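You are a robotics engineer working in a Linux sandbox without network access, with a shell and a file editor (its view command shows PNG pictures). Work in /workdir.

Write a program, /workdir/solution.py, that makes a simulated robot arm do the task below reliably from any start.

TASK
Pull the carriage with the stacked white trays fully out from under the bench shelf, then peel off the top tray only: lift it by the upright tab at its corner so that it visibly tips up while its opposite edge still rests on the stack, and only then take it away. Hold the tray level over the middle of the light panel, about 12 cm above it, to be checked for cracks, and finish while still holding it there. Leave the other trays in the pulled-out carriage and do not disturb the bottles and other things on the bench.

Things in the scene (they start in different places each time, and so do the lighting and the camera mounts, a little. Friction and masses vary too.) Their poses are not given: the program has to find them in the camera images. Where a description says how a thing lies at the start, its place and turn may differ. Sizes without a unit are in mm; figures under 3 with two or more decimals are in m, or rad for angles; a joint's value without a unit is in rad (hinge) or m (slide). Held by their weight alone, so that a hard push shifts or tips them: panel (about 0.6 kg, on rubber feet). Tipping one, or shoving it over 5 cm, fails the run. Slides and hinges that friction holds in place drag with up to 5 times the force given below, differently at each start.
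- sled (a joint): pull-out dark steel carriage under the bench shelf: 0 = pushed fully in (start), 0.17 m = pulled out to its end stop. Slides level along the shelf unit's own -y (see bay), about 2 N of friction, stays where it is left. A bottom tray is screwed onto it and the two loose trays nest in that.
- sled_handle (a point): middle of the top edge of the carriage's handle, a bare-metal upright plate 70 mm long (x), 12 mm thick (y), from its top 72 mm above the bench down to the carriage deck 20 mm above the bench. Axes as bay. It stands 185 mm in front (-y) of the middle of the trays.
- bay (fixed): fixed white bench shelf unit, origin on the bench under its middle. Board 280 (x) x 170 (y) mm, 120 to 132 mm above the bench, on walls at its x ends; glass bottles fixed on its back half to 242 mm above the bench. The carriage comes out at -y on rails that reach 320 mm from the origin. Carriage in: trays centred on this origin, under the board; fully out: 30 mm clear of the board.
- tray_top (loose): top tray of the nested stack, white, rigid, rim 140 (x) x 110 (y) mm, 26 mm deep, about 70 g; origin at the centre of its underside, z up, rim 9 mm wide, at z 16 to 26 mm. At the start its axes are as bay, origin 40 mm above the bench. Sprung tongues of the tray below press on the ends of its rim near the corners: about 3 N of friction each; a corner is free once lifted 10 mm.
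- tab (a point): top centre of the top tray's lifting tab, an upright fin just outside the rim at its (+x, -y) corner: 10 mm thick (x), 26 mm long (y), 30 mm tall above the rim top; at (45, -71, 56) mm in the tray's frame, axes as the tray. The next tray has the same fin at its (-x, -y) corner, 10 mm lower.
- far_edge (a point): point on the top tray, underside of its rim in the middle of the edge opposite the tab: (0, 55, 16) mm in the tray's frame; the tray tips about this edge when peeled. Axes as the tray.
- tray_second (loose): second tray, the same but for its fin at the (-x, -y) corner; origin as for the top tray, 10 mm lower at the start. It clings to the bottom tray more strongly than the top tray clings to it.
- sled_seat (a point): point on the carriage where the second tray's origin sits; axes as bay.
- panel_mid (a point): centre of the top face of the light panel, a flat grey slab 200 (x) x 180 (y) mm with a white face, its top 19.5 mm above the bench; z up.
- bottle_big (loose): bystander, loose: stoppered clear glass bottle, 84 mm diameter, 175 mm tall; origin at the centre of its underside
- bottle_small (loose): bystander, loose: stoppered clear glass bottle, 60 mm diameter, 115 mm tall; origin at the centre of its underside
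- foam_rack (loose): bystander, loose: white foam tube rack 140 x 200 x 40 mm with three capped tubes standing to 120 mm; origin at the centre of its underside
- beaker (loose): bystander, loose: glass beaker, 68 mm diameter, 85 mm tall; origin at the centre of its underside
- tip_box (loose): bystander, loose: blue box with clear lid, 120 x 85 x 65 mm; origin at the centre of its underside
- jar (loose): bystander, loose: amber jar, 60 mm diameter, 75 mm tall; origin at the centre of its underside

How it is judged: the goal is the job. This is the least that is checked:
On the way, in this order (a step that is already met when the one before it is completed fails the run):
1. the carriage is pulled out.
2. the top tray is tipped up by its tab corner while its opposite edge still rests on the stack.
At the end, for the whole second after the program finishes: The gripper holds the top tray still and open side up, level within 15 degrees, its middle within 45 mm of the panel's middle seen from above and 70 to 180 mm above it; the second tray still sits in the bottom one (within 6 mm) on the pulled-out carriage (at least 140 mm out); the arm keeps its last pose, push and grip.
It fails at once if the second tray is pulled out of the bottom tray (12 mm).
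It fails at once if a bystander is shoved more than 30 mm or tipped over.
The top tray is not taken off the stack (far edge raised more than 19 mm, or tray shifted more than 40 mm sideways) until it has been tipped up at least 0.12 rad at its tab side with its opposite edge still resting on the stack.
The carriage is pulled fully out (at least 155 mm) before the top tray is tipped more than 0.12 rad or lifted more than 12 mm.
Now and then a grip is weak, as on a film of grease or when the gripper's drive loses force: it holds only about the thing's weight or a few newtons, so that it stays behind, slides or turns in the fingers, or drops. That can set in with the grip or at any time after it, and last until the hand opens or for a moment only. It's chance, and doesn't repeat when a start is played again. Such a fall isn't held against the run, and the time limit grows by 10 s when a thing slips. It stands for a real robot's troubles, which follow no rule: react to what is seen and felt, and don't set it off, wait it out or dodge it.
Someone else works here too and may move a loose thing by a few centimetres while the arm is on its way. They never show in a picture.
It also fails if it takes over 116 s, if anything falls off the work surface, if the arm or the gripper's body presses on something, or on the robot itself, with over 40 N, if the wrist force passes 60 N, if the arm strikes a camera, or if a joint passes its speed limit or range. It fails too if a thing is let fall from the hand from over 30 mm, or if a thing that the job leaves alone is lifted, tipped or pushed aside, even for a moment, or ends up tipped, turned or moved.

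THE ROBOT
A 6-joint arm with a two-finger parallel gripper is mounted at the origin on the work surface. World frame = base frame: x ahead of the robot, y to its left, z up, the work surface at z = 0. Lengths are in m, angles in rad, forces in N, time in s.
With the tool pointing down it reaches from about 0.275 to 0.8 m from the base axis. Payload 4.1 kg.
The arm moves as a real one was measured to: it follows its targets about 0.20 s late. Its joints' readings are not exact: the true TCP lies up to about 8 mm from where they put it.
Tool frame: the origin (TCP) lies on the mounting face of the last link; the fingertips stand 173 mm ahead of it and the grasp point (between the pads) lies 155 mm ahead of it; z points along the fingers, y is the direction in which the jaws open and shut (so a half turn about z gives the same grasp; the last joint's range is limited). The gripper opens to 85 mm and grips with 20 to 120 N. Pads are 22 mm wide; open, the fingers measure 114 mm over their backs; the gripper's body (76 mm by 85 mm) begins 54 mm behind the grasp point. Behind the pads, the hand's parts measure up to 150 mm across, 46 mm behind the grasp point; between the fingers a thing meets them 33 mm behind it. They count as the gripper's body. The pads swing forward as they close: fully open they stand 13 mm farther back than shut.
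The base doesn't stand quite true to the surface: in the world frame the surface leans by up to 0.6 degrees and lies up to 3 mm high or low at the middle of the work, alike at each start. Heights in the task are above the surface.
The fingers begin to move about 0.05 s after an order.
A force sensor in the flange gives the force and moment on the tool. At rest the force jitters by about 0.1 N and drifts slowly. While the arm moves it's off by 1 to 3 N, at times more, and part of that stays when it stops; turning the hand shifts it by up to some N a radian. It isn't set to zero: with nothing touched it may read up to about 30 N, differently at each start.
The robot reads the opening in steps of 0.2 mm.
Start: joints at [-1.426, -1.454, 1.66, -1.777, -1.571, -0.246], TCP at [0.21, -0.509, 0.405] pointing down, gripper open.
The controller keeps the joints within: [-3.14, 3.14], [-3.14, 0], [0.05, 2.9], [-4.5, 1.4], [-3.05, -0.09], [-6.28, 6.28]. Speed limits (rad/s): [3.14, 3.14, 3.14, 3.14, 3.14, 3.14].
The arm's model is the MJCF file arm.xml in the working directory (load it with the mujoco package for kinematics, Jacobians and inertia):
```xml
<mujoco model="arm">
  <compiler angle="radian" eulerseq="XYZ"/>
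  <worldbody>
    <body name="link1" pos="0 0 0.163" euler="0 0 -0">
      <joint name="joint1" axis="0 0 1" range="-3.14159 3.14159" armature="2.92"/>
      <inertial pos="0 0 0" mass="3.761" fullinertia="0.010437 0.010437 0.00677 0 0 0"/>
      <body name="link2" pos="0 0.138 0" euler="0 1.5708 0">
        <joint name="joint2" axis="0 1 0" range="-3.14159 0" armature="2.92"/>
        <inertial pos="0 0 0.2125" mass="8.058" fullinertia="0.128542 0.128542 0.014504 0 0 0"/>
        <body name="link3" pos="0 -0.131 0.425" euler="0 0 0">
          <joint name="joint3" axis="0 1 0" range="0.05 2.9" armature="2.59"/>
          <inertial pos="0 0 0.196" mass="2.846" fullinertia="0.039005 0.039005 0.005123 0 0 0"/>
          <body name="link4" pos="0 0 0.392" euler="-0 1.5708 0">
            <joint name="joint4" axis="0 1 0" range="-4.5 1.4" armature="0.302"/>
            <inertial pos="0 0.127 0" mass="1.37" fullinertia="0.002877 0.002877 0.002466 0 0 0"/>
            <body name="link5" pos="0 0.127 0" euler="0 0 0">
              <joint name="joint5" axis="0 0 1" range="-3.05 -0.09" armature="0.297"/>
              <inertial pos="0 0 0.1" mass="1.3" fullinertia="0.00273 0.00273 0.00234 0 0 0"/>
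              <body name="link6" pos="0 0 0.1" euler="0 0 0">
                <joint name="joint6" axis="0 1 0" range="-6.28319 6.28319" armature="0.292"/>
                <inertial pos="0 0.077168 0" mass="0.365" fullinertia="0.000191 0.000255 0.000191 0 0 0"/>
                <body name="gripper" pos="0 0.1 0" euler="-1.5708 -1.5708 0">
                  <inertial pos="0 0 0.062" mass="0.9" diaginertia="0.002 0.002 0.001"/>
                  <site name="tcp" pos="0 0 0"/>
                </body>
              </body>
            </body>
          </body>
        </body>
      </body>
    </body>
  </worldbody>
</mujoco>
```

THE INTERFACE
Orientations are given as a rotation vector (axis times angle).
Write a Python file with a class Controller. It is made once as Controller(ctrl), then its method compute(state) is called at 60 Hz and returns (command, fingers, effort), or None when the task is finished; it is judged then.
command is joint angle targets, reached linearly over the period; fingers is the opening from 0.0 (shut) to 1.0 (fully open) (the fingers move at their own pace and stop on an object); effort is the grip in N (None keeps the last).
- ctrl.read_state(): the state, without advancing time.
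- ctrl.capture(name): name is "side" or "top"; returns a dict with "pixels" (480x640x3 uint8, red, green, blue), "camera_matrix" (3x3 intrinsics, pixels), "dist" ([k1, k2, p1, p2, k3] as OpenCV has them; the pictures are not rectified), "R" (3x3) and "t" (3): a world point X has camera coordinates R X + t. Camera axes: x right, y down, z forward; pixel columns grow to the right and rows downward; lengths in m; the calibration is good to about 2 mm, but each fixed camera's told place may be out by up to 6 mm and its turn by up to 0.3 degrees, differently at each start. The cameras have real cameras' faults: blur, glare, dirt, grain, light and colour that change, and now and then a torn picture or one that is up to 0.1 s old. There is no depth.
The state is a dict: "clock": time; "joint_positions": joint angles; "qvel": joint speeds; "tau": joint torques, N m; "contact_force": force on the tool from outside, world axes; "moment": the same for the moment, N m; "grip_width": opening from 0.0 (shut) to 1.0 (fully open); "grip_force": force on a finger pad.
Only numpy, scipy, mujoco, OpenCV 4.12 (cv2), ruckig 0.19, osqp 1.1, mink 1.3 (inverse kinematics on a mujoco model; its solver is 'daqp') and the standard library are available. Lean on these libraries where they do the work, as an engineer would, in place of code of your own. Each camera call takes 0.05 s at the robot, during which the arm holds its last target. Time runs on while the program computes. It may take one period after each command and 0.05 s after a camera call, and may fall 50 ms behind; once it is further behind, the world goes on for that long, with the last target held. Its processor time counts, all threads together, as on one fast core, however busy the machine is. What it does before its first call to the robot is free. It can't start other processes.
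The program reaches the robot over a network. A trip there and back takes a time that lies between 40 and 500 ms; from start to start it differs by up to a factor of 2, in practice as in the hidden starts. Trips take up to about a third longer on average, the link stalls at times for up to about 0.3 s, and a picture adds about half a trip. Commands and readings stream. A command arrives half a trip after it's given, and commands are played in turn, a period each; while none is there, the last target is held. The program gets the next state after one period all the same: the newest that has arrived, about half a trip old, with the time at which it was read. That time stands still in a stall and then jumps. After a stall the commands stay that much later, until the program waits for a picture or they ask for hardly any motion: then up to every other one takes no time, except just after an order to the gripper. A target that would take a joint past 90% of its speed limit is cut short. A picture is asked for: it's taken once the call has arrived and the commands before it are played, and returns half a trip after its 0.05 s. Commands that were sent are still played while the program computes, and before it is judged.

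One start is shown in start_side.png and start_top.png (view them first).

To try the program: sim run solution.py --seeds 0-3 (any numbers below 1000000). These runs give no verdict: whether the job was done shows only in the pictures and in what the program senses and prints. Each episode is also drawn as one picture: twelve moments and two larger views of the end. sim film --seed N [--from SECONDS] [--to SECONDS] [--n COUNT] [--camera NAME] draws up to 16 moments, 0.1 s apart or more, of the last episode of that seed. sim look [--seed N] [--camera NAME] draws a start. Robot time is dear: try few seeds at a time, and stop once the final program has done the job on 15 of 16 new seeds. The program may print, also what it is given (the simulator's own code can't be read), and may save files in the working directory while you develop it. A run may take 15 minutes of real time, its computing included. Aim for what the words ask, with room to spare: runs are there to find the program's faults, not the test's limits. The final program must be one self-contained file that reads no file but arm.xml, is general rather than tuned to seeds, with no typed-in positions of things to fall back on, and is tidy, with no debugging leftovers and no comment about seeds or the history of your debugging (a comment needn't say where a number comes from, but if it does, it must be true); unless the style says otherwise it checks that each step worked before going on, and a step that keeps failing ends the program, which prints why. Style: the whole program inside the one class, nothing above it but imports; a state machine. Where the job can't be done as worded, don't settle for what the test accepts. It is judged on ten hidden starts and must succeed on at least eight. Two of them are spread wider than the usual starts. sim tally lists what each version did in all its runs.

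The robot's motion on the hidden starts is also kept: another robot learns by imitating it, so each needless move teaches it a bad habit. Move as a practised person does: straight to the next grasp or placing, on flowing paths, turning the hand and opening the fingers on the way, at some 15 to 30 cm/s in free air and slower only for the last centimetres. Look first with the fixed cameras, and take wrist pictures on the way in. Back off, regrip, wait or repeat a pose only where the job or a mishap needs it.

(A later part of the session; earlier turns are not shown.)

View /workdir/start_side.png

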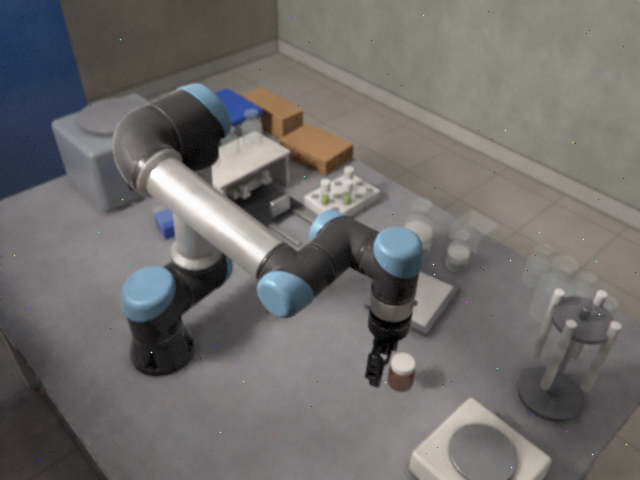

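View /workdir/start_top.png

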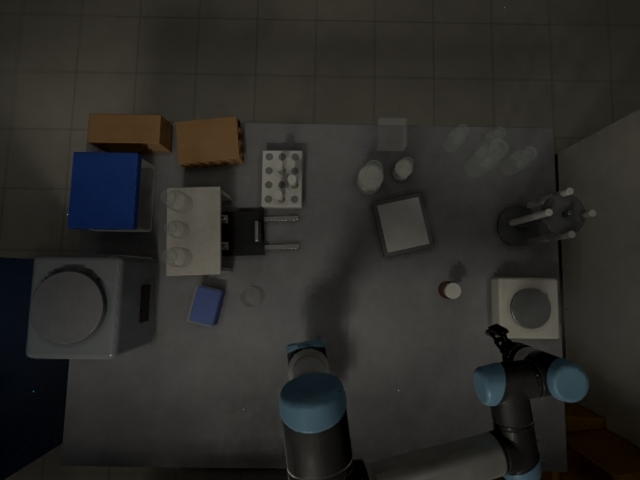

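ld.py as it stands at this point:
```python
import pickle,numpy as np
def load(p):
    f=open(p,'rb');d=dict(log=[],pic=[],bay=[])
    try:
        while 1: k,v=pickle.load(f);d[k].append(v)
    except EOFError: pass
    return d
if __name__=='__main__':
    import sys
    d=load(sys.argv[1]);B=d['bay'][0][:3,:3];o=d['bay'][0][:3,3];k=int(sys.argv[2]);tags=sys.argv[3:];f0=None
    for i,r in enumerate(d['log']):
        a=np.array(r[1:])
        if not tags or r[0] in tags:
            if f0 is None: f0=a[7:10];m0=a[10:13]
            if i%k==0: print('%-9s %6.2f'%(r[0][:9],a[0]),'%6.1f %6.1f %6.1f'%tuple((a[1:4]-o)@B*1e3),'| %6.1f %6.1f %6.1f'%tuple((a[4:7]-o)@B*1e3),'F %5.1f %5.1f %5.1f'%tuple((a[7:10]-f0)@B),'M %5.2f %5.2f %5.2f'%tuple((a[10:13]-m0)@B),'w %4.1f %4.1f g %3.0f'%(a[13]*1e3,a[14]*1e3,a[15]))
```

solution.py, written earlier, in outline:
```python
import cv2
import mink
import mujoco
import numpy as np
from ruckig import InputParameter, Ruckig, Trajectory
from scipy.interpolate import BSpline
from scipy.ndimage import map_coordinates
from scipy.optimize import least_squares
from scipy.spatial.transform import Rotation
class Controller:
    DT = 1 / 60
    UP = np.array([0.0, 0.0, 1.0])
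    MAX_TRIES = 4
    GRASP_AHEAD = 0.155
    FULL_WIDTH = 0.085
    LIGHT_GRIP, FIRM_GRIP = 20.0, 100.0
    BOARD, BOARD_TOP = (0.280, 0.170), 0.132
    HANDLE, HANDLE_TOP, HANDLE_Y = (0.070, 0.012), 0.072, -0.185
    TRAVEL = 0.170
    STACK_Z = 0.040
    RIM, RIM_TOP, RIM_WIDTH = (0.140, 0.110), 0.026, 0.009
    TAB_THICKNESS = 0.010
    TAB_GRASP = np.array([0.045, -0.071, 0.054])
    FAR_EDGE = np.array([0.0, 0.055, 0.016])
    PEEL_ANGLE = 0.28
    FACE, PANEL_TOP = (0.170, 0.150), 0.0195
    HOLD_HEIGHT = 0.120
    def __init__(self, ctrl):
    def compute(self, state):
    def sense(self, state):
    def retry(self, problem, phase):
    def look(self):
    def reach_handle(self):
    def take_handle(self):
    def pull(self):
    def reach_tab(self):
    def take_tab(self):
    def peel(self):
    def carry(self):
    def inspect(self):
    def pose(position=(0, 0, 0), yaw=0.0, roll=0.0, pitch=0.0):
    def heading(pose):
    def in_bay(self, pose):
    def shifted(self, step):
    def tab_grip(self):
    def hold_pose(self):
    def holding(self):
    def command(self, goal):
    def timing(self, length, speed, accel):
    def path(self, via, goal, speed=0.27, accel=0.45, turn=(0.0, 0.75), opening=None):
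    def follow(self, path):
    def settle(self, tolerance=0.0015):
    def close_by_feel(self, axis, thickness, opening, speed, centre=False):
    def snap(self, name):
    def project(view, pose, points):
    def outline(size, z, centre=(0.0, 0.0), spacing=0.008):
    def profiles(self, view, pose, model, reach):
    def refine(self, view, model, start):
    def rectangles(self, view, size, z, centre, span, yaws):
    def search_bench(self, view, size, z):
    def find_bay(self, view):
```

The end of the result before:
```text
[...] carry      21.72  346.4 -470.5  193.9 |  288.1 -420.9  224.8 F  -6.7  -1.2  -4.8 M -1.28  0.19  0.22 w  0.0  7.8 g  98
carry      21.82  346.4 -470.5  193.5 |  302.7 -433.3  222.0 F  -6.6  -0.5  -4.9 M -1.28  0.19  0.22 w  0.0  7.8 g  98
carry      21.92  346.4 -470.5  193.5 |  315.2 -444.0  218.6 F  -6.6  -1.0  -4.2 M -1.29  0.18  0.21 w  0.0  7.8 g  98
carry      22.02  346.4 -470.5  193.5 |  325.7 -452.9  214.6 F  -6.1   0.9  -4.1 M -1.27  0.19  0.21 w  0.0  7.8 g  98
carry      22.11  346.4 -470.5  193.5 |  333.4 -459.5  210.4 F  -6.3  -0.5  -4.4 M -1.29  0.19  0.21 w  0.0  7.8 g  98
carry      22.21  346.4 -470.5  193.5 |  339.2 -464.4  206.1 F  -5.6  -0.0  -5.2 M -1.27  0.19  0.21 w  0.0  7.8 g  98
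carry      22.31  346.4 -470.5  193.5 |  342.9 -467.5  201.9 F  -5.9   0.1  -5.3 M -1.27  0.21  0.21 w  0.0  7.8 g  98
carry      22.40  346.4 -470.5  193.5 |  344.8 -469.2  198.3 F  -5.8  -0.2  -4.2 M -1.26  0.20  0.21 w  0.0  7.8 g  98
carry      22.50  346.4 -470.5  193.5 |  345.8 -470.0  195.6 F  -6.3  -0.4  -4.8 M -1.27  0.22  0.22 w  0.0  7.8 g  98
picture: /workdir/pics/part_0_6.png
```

```bash
cd /workdir; cat > pv.py <<'E'
import sys,numpy as np,cv2,v3
from ld import load
from solution import Controller as C
rows=[]
for f in sys.argv[1:]:
    d=load(f);T=[]
    for p in d['pic'][1:]:
        c=p['shot'];tr=p['hand']@np.linalg.inv(C.pose(C.TAB_GRASP,yaw=-np.pi/2,roll=np.pi))
        u=v3.proj(c,tr[:3,3]);h=65;u=np.round(u)
        im=cv2.getRectSubPix(c['pixels'],(2*h+1,2*h+1),(float(u[0]),float(u[1]))).astype(float)
        im=(255*np.clip(im/np.percentile(im,99.8),0,1)).astype(np.uint8)
        im=cv2.resize(im,None,fx=4,fy=4,interpolation=cv2.INTER_CUBIC)
        X=C.outline(C.RIM,C.RIM_TOP)[:,:3]@tr[:3,:3].T+tr[:3,3]
        for q in (v3.proj(c,X)-u+h+.5)*4: cv2.circle(im,tuple(q.astype(int).tolist()),1,(255,0,0),-1)
        cv2.putText(im,p['phase']+' %.1f'%p['t'],(5,15),0,.5,(255,255,0));T.append(im)
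    rows.append(T)
n=max(map(len,rows))
cv2.imwrite('o.png',np.vstack([np.hstack(T+[T[0]*0]*(n-len(T))) for T in rows])[...,::-1])
E
python pv.py data/r_53_31.pkl data/r_47_42.pkl data/r_47_26.pkl
```

View /workdir/o.png

View /workdir/pics/part_0_6.png

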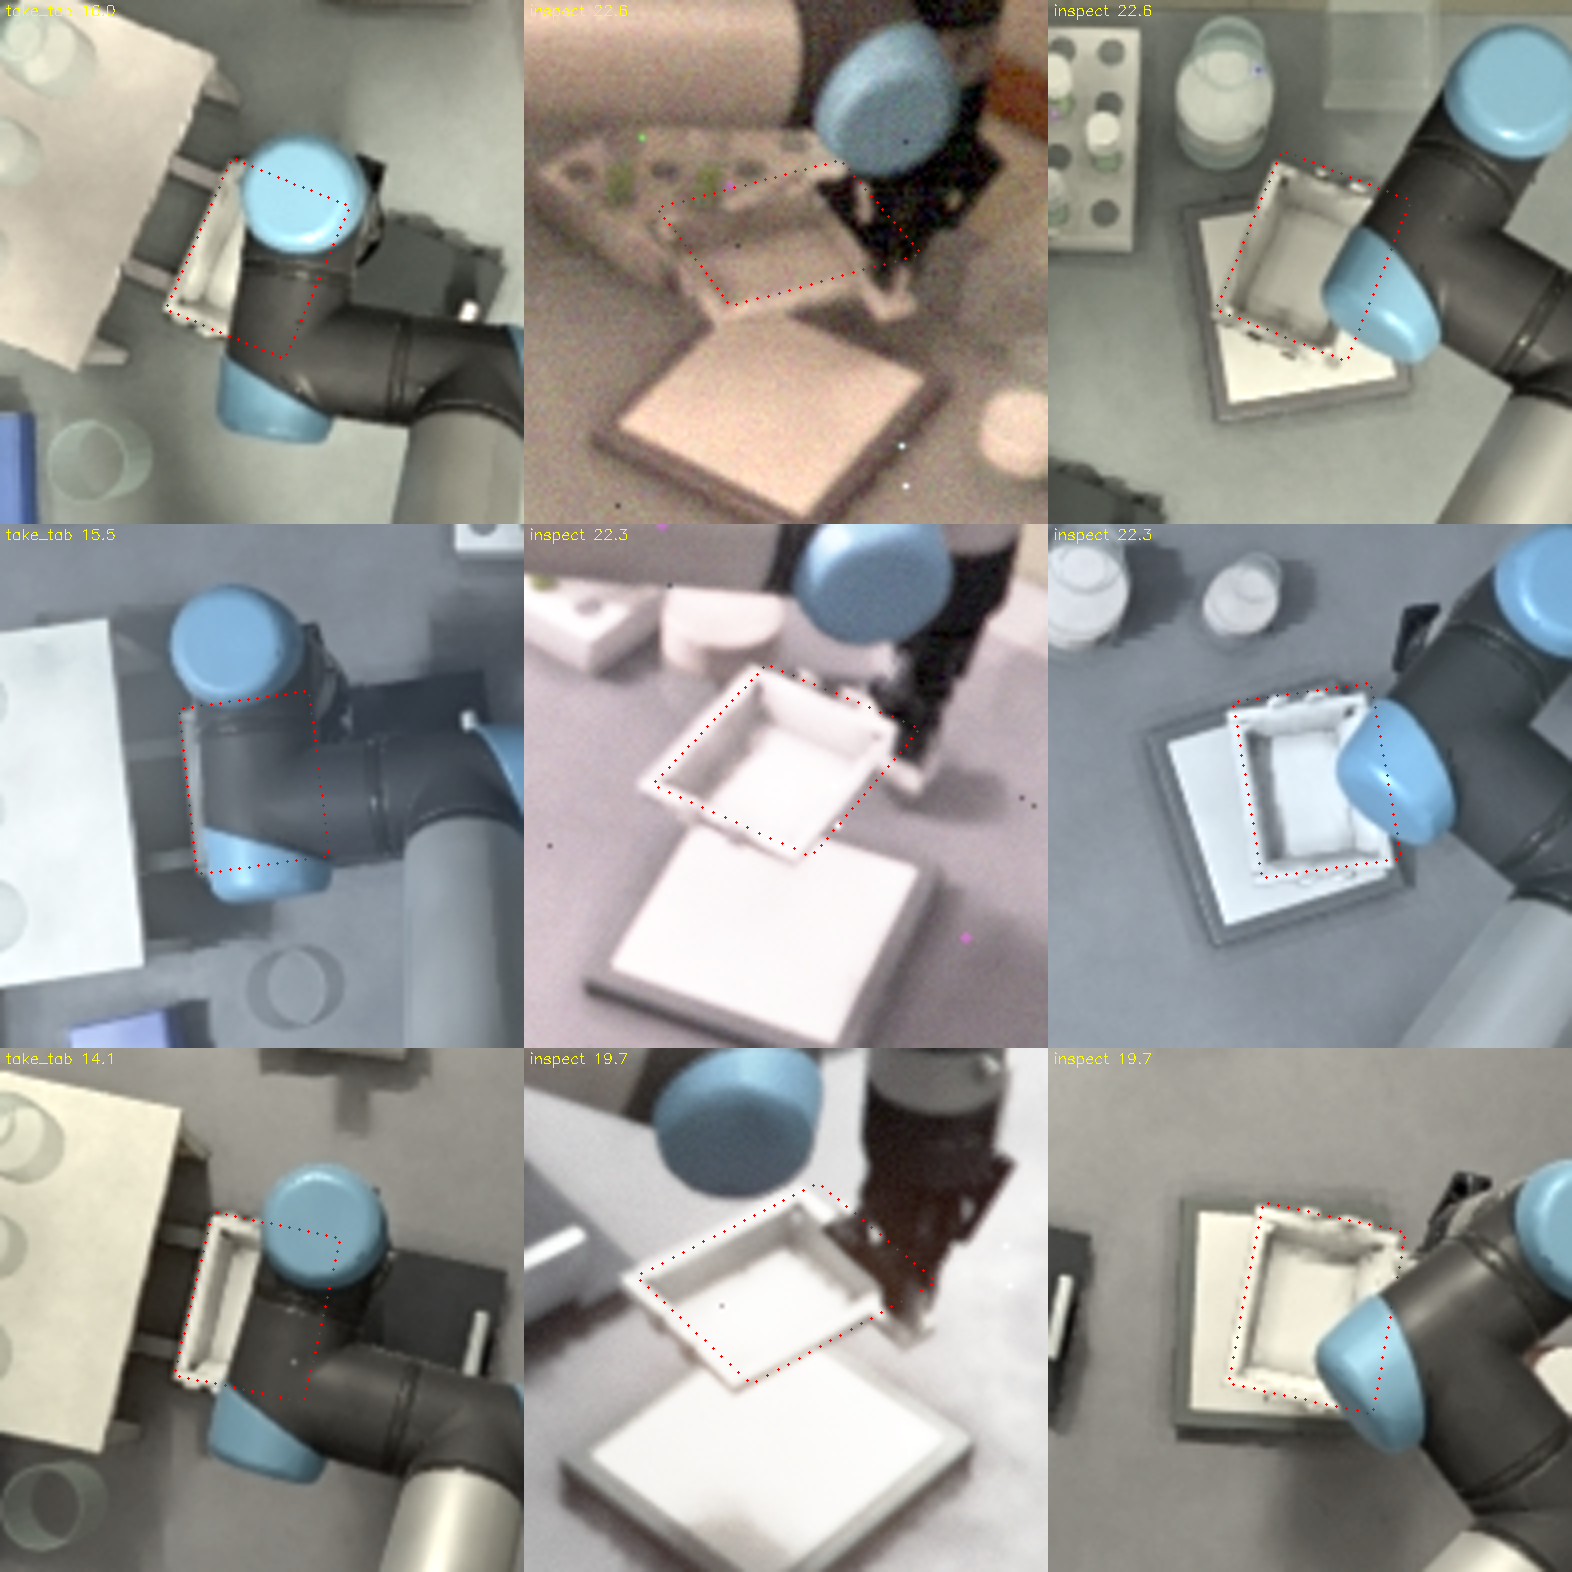

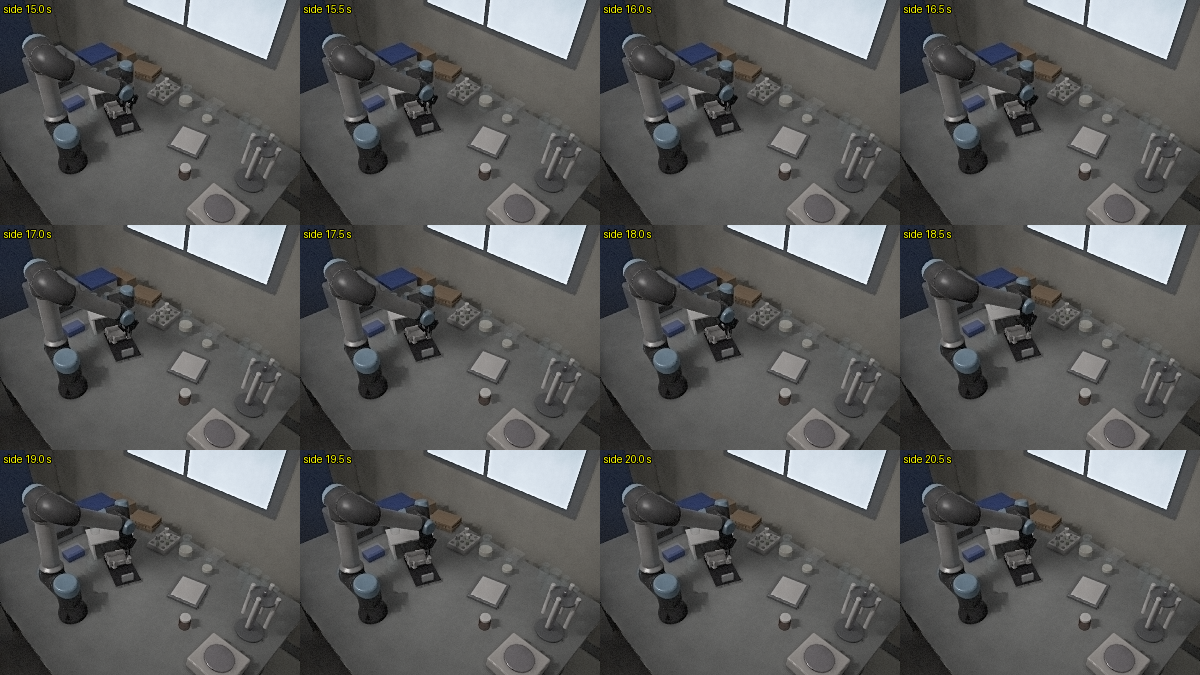

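```bash
cd /workdir; cat > drop_tail.py <<'E'

_Dbg=Controller
class Controller(_Dbg):
    def carry(s):
        n=0;k=int(70+ (s.bay[0,3]*1e4%1)*0+np.random.default_rng(int(s.bay[0,3]*200)).uniform(0,1)*190);print('loosen at',k)
        for _ in super().carry():
            n+=1
            if n>k: s._loose=True
            yield
            if not s.holding(): break
        s._loose=True
        for _ in range(60): yield
        s.snap('side');s.snap('top')
        here=s.goal[:3,3]
        yield from s.follow(s.path([here+.15*s.UP],s.pose([.28,.25,.35],yaw=s.heading(s.goal),roll=np.pi)))
        yield from s.settle()
        s.snap('side');s.snap('top');yield
        return 'finished'
    def _hook(s,r):
        if r is not None and getattr(s,'_loose',0): return r[0],.0103/.085,20.
        return r
E
cat solution.py dbg_tail.py drop_tail.py > dev.py; sim run dev.py --seeds 8-11 | grep -v drawn
```

```text
seed 8: ran (30.02 s, 0.11 s of it while the program computed)
  peaks (forces smoothed over 0.04 s; joint_speed as a share of its limit): {'wrist_N': 23.28, 'joint_speed': 0.54}
  printed:
    bay [0.53798    0.32853937] -0.016518728027495055 0.968421052631579
    panel [ 0.47937943 -0.28421427] -0.18647050320297182 0.8700906038284302 1.0
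    /workdir/data/r_54_33.pkl
    stop -0.34817781030444966 -0.3498199141219797
    tab 0.005788729508196723 0.011843266978922717
    panel [ 0.47938728 -0.28431193] -0.1859289345744063 0.8702787756919861 1.0
    loosen at 193
    look@0.0 reach_handle@0.0 take_handle@5.1 pull@6.7 reach_tab@10.2 take_tab@12.9 peel@15.2 carry@16.9 finished@28.4
seed 9: ran (29.38 s, 0.11 s of it while the program computed)
  peaks (forces smoothed over 0.04 s; joint_speed as a share of its limit): {'wrist_N': 24.27, 'joint_speed': 0.55}; upsets: ['panel was moved 22 mm at 20.2 s']
  printed:
    bay [0.56676865 0.2923429 ] -0.2639829290838327 0.9894736842105263
    panel [ 0.50065682 -0.30394047] 0.19363248086080276 0.8440102338790894 1.0
    /workdir/data/r_57_29.pkl
    stop -0.3563301961358314 -0.35846296432161245
    tab None 0.01168103044496487
    panel [ 0.50055326 -0.30398282] 0.1937096054294468 0.8390136957168579 1.0
    loosen at 83
    look@0.0 reach_handle@0.0 take_handle@4.8 pull@6.3 reach_tab@10.0 take_tab@12.6 peel@14.8 carry@16.6 finished@27.7
seed 10: ran (31.55 s, 0.1 s of it while the program computed)
  peaks (forces smoothed over 0.04 s; joint_speed as a share of its limit): {'wrist_N': 29.23, 'joint_speed': 0.56}
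  printed:
    bay [0.46416781 0.24642448] -0.05350637469027121 0.9842105263157894
    panel [ 0.66497466 -0.20921608] 0.15178344303205885 0.8651384115219116 1.0
    /workdir/data/r_46_25.pkl
    stop -0.3555190134660422 -0.3577515064249864
    tab 0.00420692330210773 0.011032084309133489
    panel [ 0.66504929 -0.20935062] 0.15065497878199893 0.8733847737312317 1.0
    loosen at 184
    look@0.0 reach_handle@0.0 take_handle@4.8 pull@6.6 reach_tab@10.5 take_tab@13.3 peel@16.0 carry@17.8 finished@29.8
seed 11: ran (28.64 s, 0.1 s of it while the program computed)
  peaks (forces smoothed over 0.04 s; joint_speed as a share of its limit): {'wrist_N': 27.91, 'joint_speed': 0.55}
  printed:
    bay [0.56375783 0.2897086 ] -0.49586625159818276 0.9578947368421052
    panel [ 0.38898527 -0.34844368] -0.13023616043406114 0.7989673614501953 1.0
    /workdir/data/r_56_29.pkl
    stop -0.3465148858313817 -0.3484290453080371
    tab 0.010047438524590165 0.011518793911007026
    panel [ 0.38895121 -0.34770704] -0.13134566902347353 0.6707863807678223 0.9875
    loosen at 92
    look@0.0 reach_handle@0.0 take_handle@4.8 pull@6.3 reach_tab@9.6 take_tab@12.2 peel@14.4 carry@16.1 finished@27.1
4 run
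```

```bash
cd /workdir; cat > pw.py <<'E'
import sys,numpy as np,cv2
from ld import load
rows=[]
for f in sys.argv[1:]:
    d=load(f);T=[]
    for p in d['pic'][-4:]:
        im=p['shot']['pixels'];im=(im[150:370,230:490] if p['name']=='side' else im[120:340,210:470]).astype(float)
        im=(255*np.clip(im/np.percentile(im,99.8),0,1)).astype(np.uint8)
        T.append(cv2.resize(im,None,fx=2,fy=2,interpolation=cv2.INTER_CUBIC))
    rows.append(np.hstack(T))
cv2.imwrite('o.png',np.vstack(rows)[...,::-1])
E
python pw.py data/r_54_33.pkl data/r_57_29.pkl data/r_46_25.pkl data/r_56_29.pkl; python ld.py data/r_54_33.pkl 10 carry | sed -n 18,36p
```

View /workdir/o.png

```text
carry      19.82   -3.0 -680.5  202.3 |    9.6 -578.7  226.0 F  -0.7  -0.4  -2.9 M -0.67  0.02 -0.04 w  0.0  7.8 g  98
carry      19.95   -3.4 -684.5  195.6 |    6.3 -606.0  223.1 F  -0.1   0.4  -2.9 M -0.67  0.02 -0.04 w  0.0  7.8 g  98
carry      20.16   -3.5 -684.7  193.5 |    1.7 -643.0  216.9 F  -0.3   0.0  -3.0 M -0.67  0.02 -0.05 w  0.0  7.8 g  98
carry      20.26   -3.5 -684.7  193.5 |    0.0 -656.8  213.2 F   0.6  -0.4  -3.3 M -0.69  0.03 -0.05 w  0.0  7.8 g  98
carry      20.49   -3.5 -684.7  193.5 |   -2.6 -677.7  203.1 F  -0.6  -0.0  -2.9 M -0.68  0.03 -0.05 w  0.0  7.8 g  98
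carry      20.52   -3.5 -684.7  193.5 |   -2.8 -679.3  201.6 F  -0.2  -0.5  -3.9 M -0.69  0.03 -0.04 w  0.0  7.8 g  98
carry      20.79   -3.5 -684.7  193.5 |   -3.4 -684.3  194.5 F   0.3  -0.1  -2.6 M -0.58  0.05 -0.05 w  0.0 10.2 g   0
carry      21.02   -3.5 -684.7  193.5 |   -3.5 -684.7  193.6 F   0.2  -0.1  -1.9 M -0.57  0.05 -0.04 w  0.0 10.2 g   0
carry      21.17   -3.5 -684.7  193.5 |   -3.4 -684.7  193.5 F   0.1  -0.1  -1.9 M -0.57  0.06 -0.05 w  0.0 10.2 g   0
carry      21.34   -3.5 -684.7  193.5 |   -3.5 -684.7  193.5 F   0.0   0.1  -1.8 M -0.56  0.05 -0.04 w  0.0 10.2 g   0
carry      21.49   -3.5 -684.7  193.5 |   -3.5 -684.7  193.5 F   0.2  -0.0  -2.0 M -0.56  0.05 -0.04 w  0.0 10.2 g   0
carry      21.63   -3.5 -684.7  193.5 |   -3.4 -684.7  193.5 F   0.1  -0.2  -2.1 M -0.56  0.05 -0.04 w  0.0 10.2 g   0
carry      23.06   -3.5 -684.7  193.5 |   -3.5 -684.8  193.5 F   0.0   0.0  -2.0 M -0.56  0.06 -0.05 w  0.0 10.2 g   0
carry      23.23   -3.5 -684.7  196.5 |   -3.5 -684.7  193.5 F  -0.0  -0.3  -1.9 M -0.56  0.05 -0.04 w  0.0 10.2 g   0
carry      23.41   -4.2 -682.9  209.5 |   -3.5 -684.7  193.5 F   0.1  -0.1  -2.0 M -0.56  0.05 -0.04 w  0.0 10.2 g   0
carry      23.56   -8.4 -673.0  232.5 |   -3.5 -684.7  193.6 F   0.1   0.0  -1.9 M -0.56  0.05 -0.05 w  0.0 10.2 g   0
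carry      23.73  -18.8 -648.3  258.6 |   -3.5 -684.6  196.1 F   0.4  -0.0  -2.9 M -0.57  0.05 -0.05 w  0.0 10.2 g   0
carry      23.88  -33.7 -612.7  280.1 |   -4.0 -683.5  204.8 F   0.6  -0.6  -3.1 M -0.58  0.06 -0.05 w  0.0 10.2 g   0
carry      24.05  -50.1 -573.9  295.8 |   -5.7 -679.6  218.0 F   1.0  -1.3  -3.8 M -0.65  0.04 -0.05 w  0.0 10.2 g   0
```

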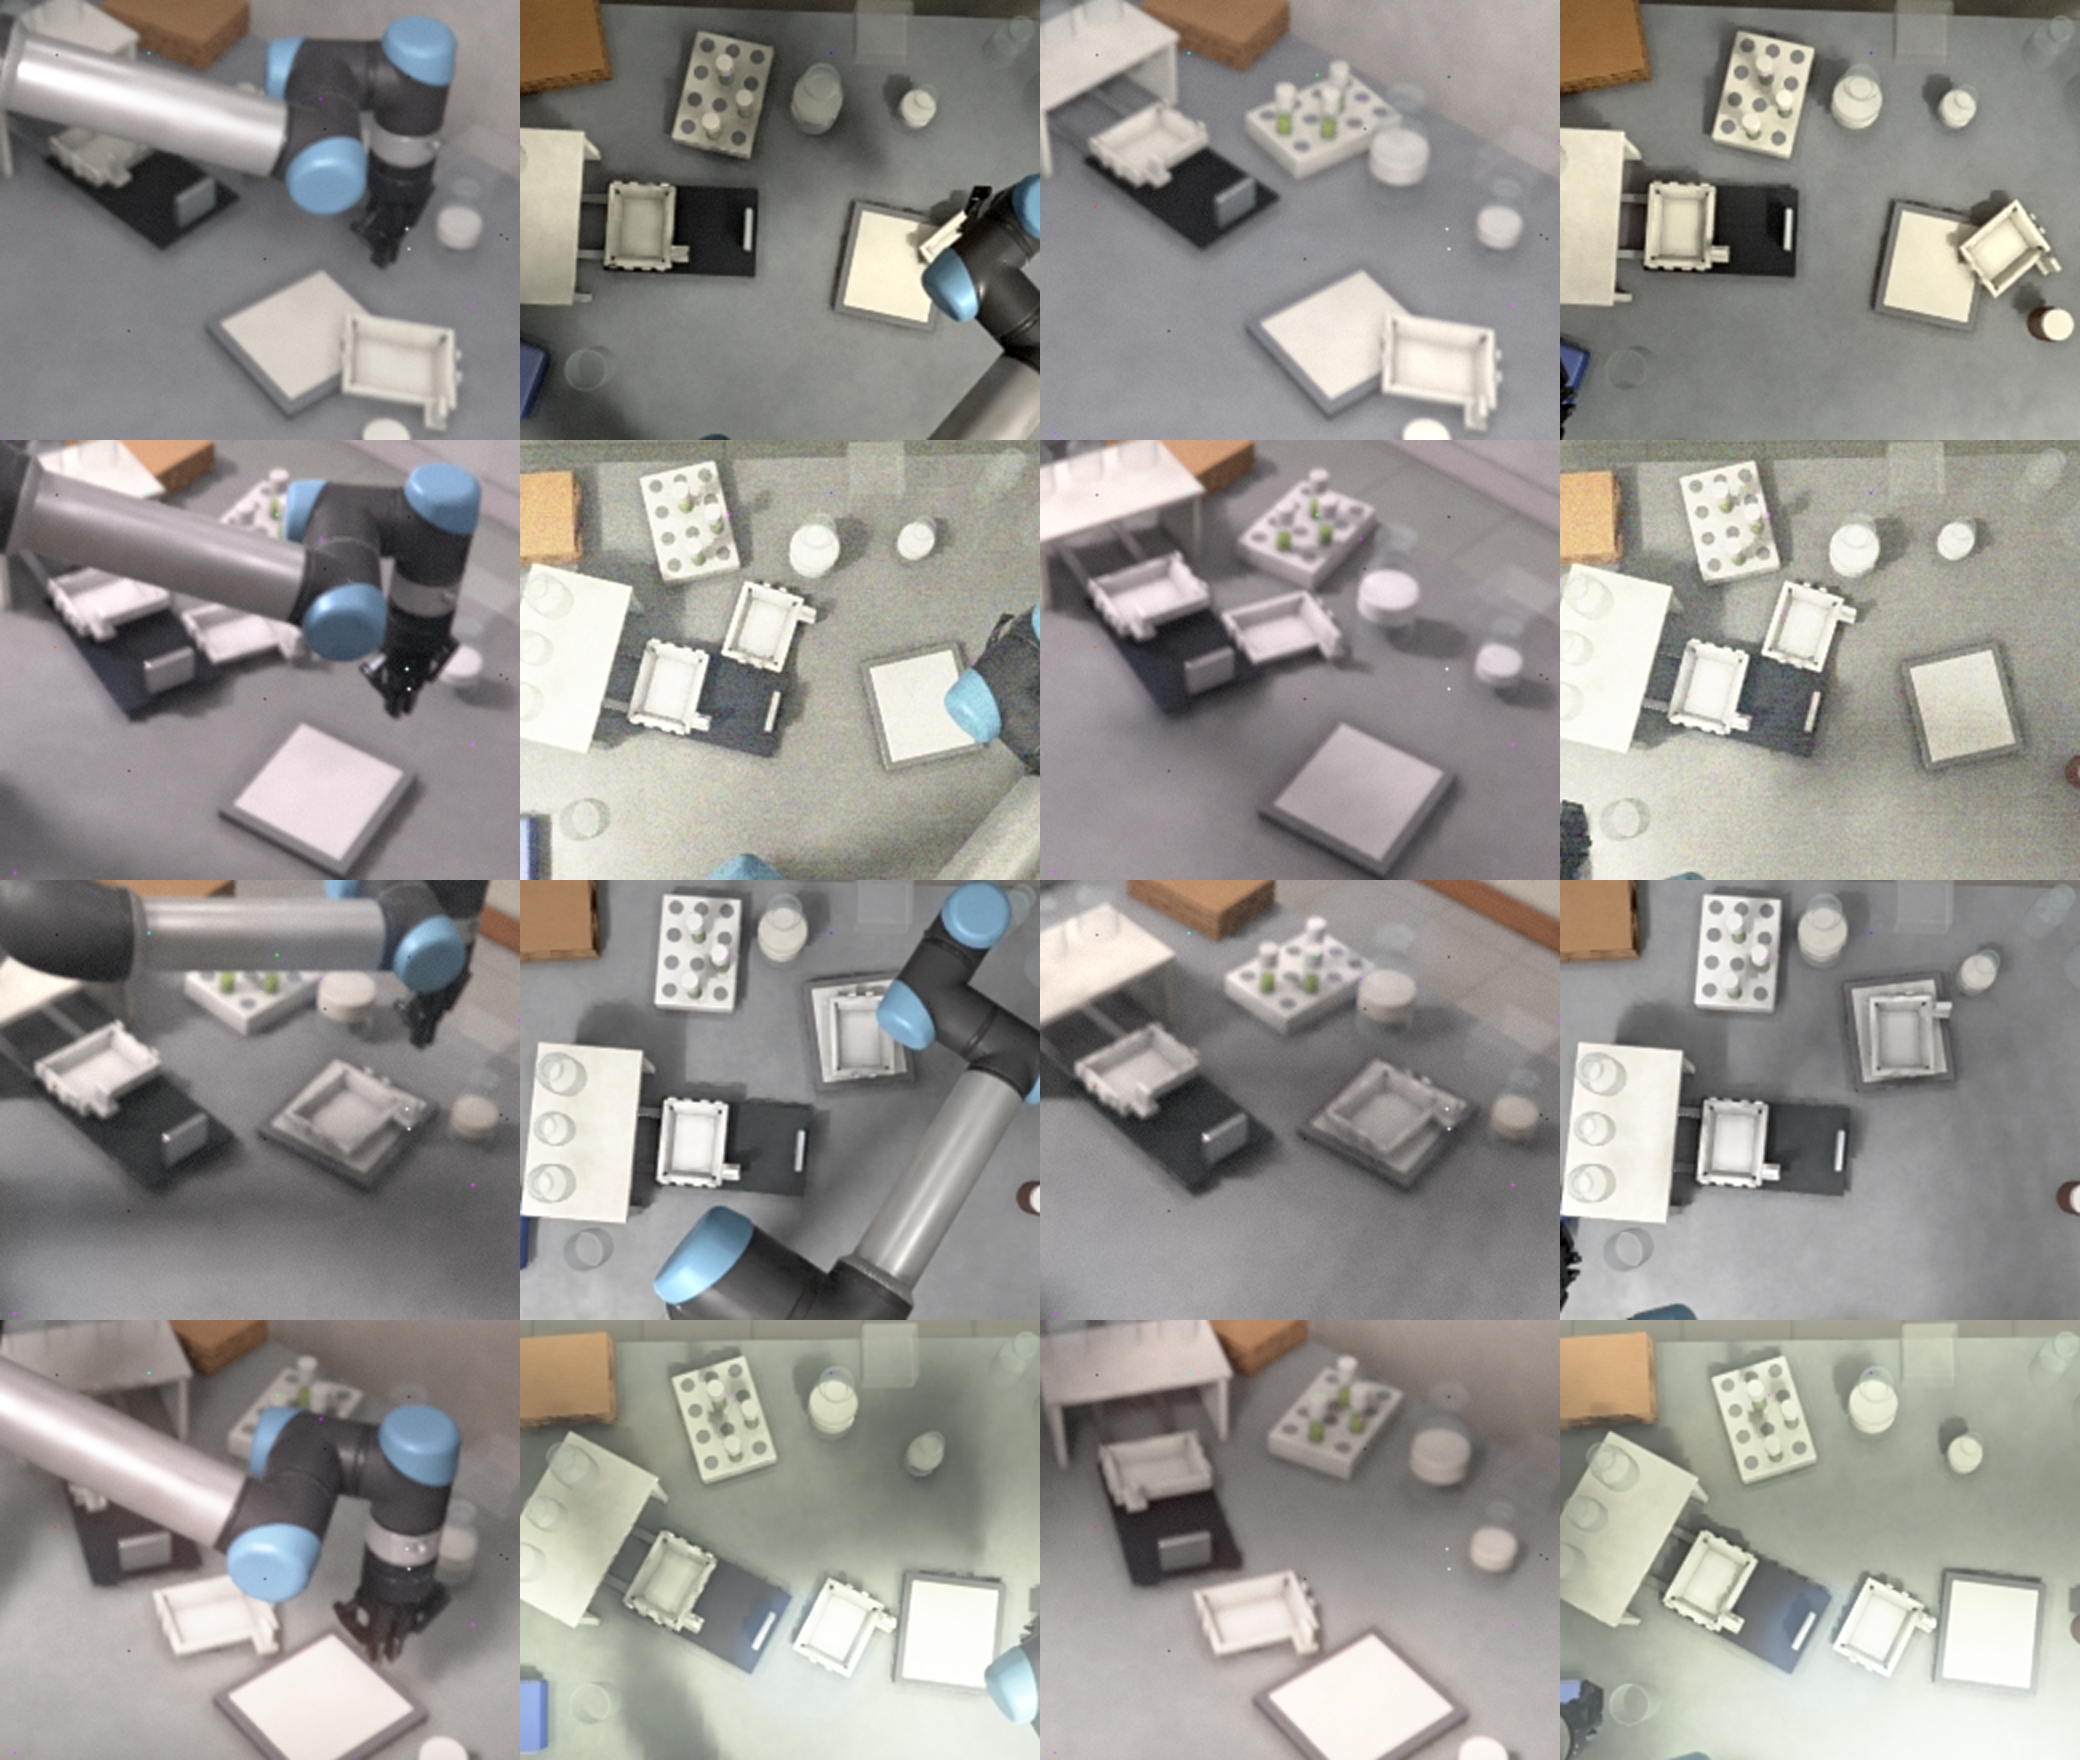

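```bash
cd /workdir; cat > v4.py <<'E'
import numpy as np,cv2,v3
from ld import load
from solution import Controller as C
R=[]
for z in (.056,.033):
  A=[]
  for f in ['54_33','57_29','46_25','56_29']:
    d=load(f'data/r_{f}.pkl');bay=d['bay'][0];c=d['pic'][-1]['shot'];t=bay@[0,-.17,0,1]
    im=c['pixels'].astype(np.float32);a=v3.rect(c,im,z,t[:2],C.heading(bay),400,.0005);A.append(a*240/a.max())
  A.append(np.mean(A,0));R.append(np.hstack(A))
  if z>.05: g=A[-1].mean(2);print(np.round(g[170:230].mean(0)[40:360:4]));print(np.round(g[:,180:240].mean(1)[40:360:4]))
cv2.imwrite('o.png',np.vstack(R)[...,::-1].clip(0,255).astype(np.uint8))
E
python v4.py
```

View /workdir/o.png

```text
[114.  99. 100. 124. 159. 194. 214. 220. 217. 207. 187. 162. 143. 136. 142. 161. 181. 193. 197. 200. 202. 205. 207. 209. 211. 212. 212. 211. 211.
 211. 211. 211. 211. 210. 210. 210. 210. 209. 209. 209. 209. 209. 209. 209. 209. 209. 208. 208. 208. 208. 208. 208. 208. 208. 207. 206. 204. 202.
 198. 196. 193. 190. 183. 176. 173. 175. 179. 184. 189. 195. 199. 202. 204. 204. 192. 162. 127.  98.  82.  80.]
[ 68.  67.  64.  62.  60.  58.  56.  54.  50.  47.  52.  85. 139. 190. 214. 217. 212. 203. 185. 167. 156. 153. 159. 169. 180. 189. 196. 200. 203.
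 205. 207. 209. 209. 210. 210. 209. 209. 209. 209. 209. 209. 209. 209. 208. 209. 209. 208. 207. 205. 203. 200. 197. 194. 191. 185. 176. 170. 169.
 173. 178. 182. 188. 194. 198. 199. 200. 200. 176. 125.  76.  53.  52.  57.  62.  63.  64.  65.  67.  69.  70.]
```

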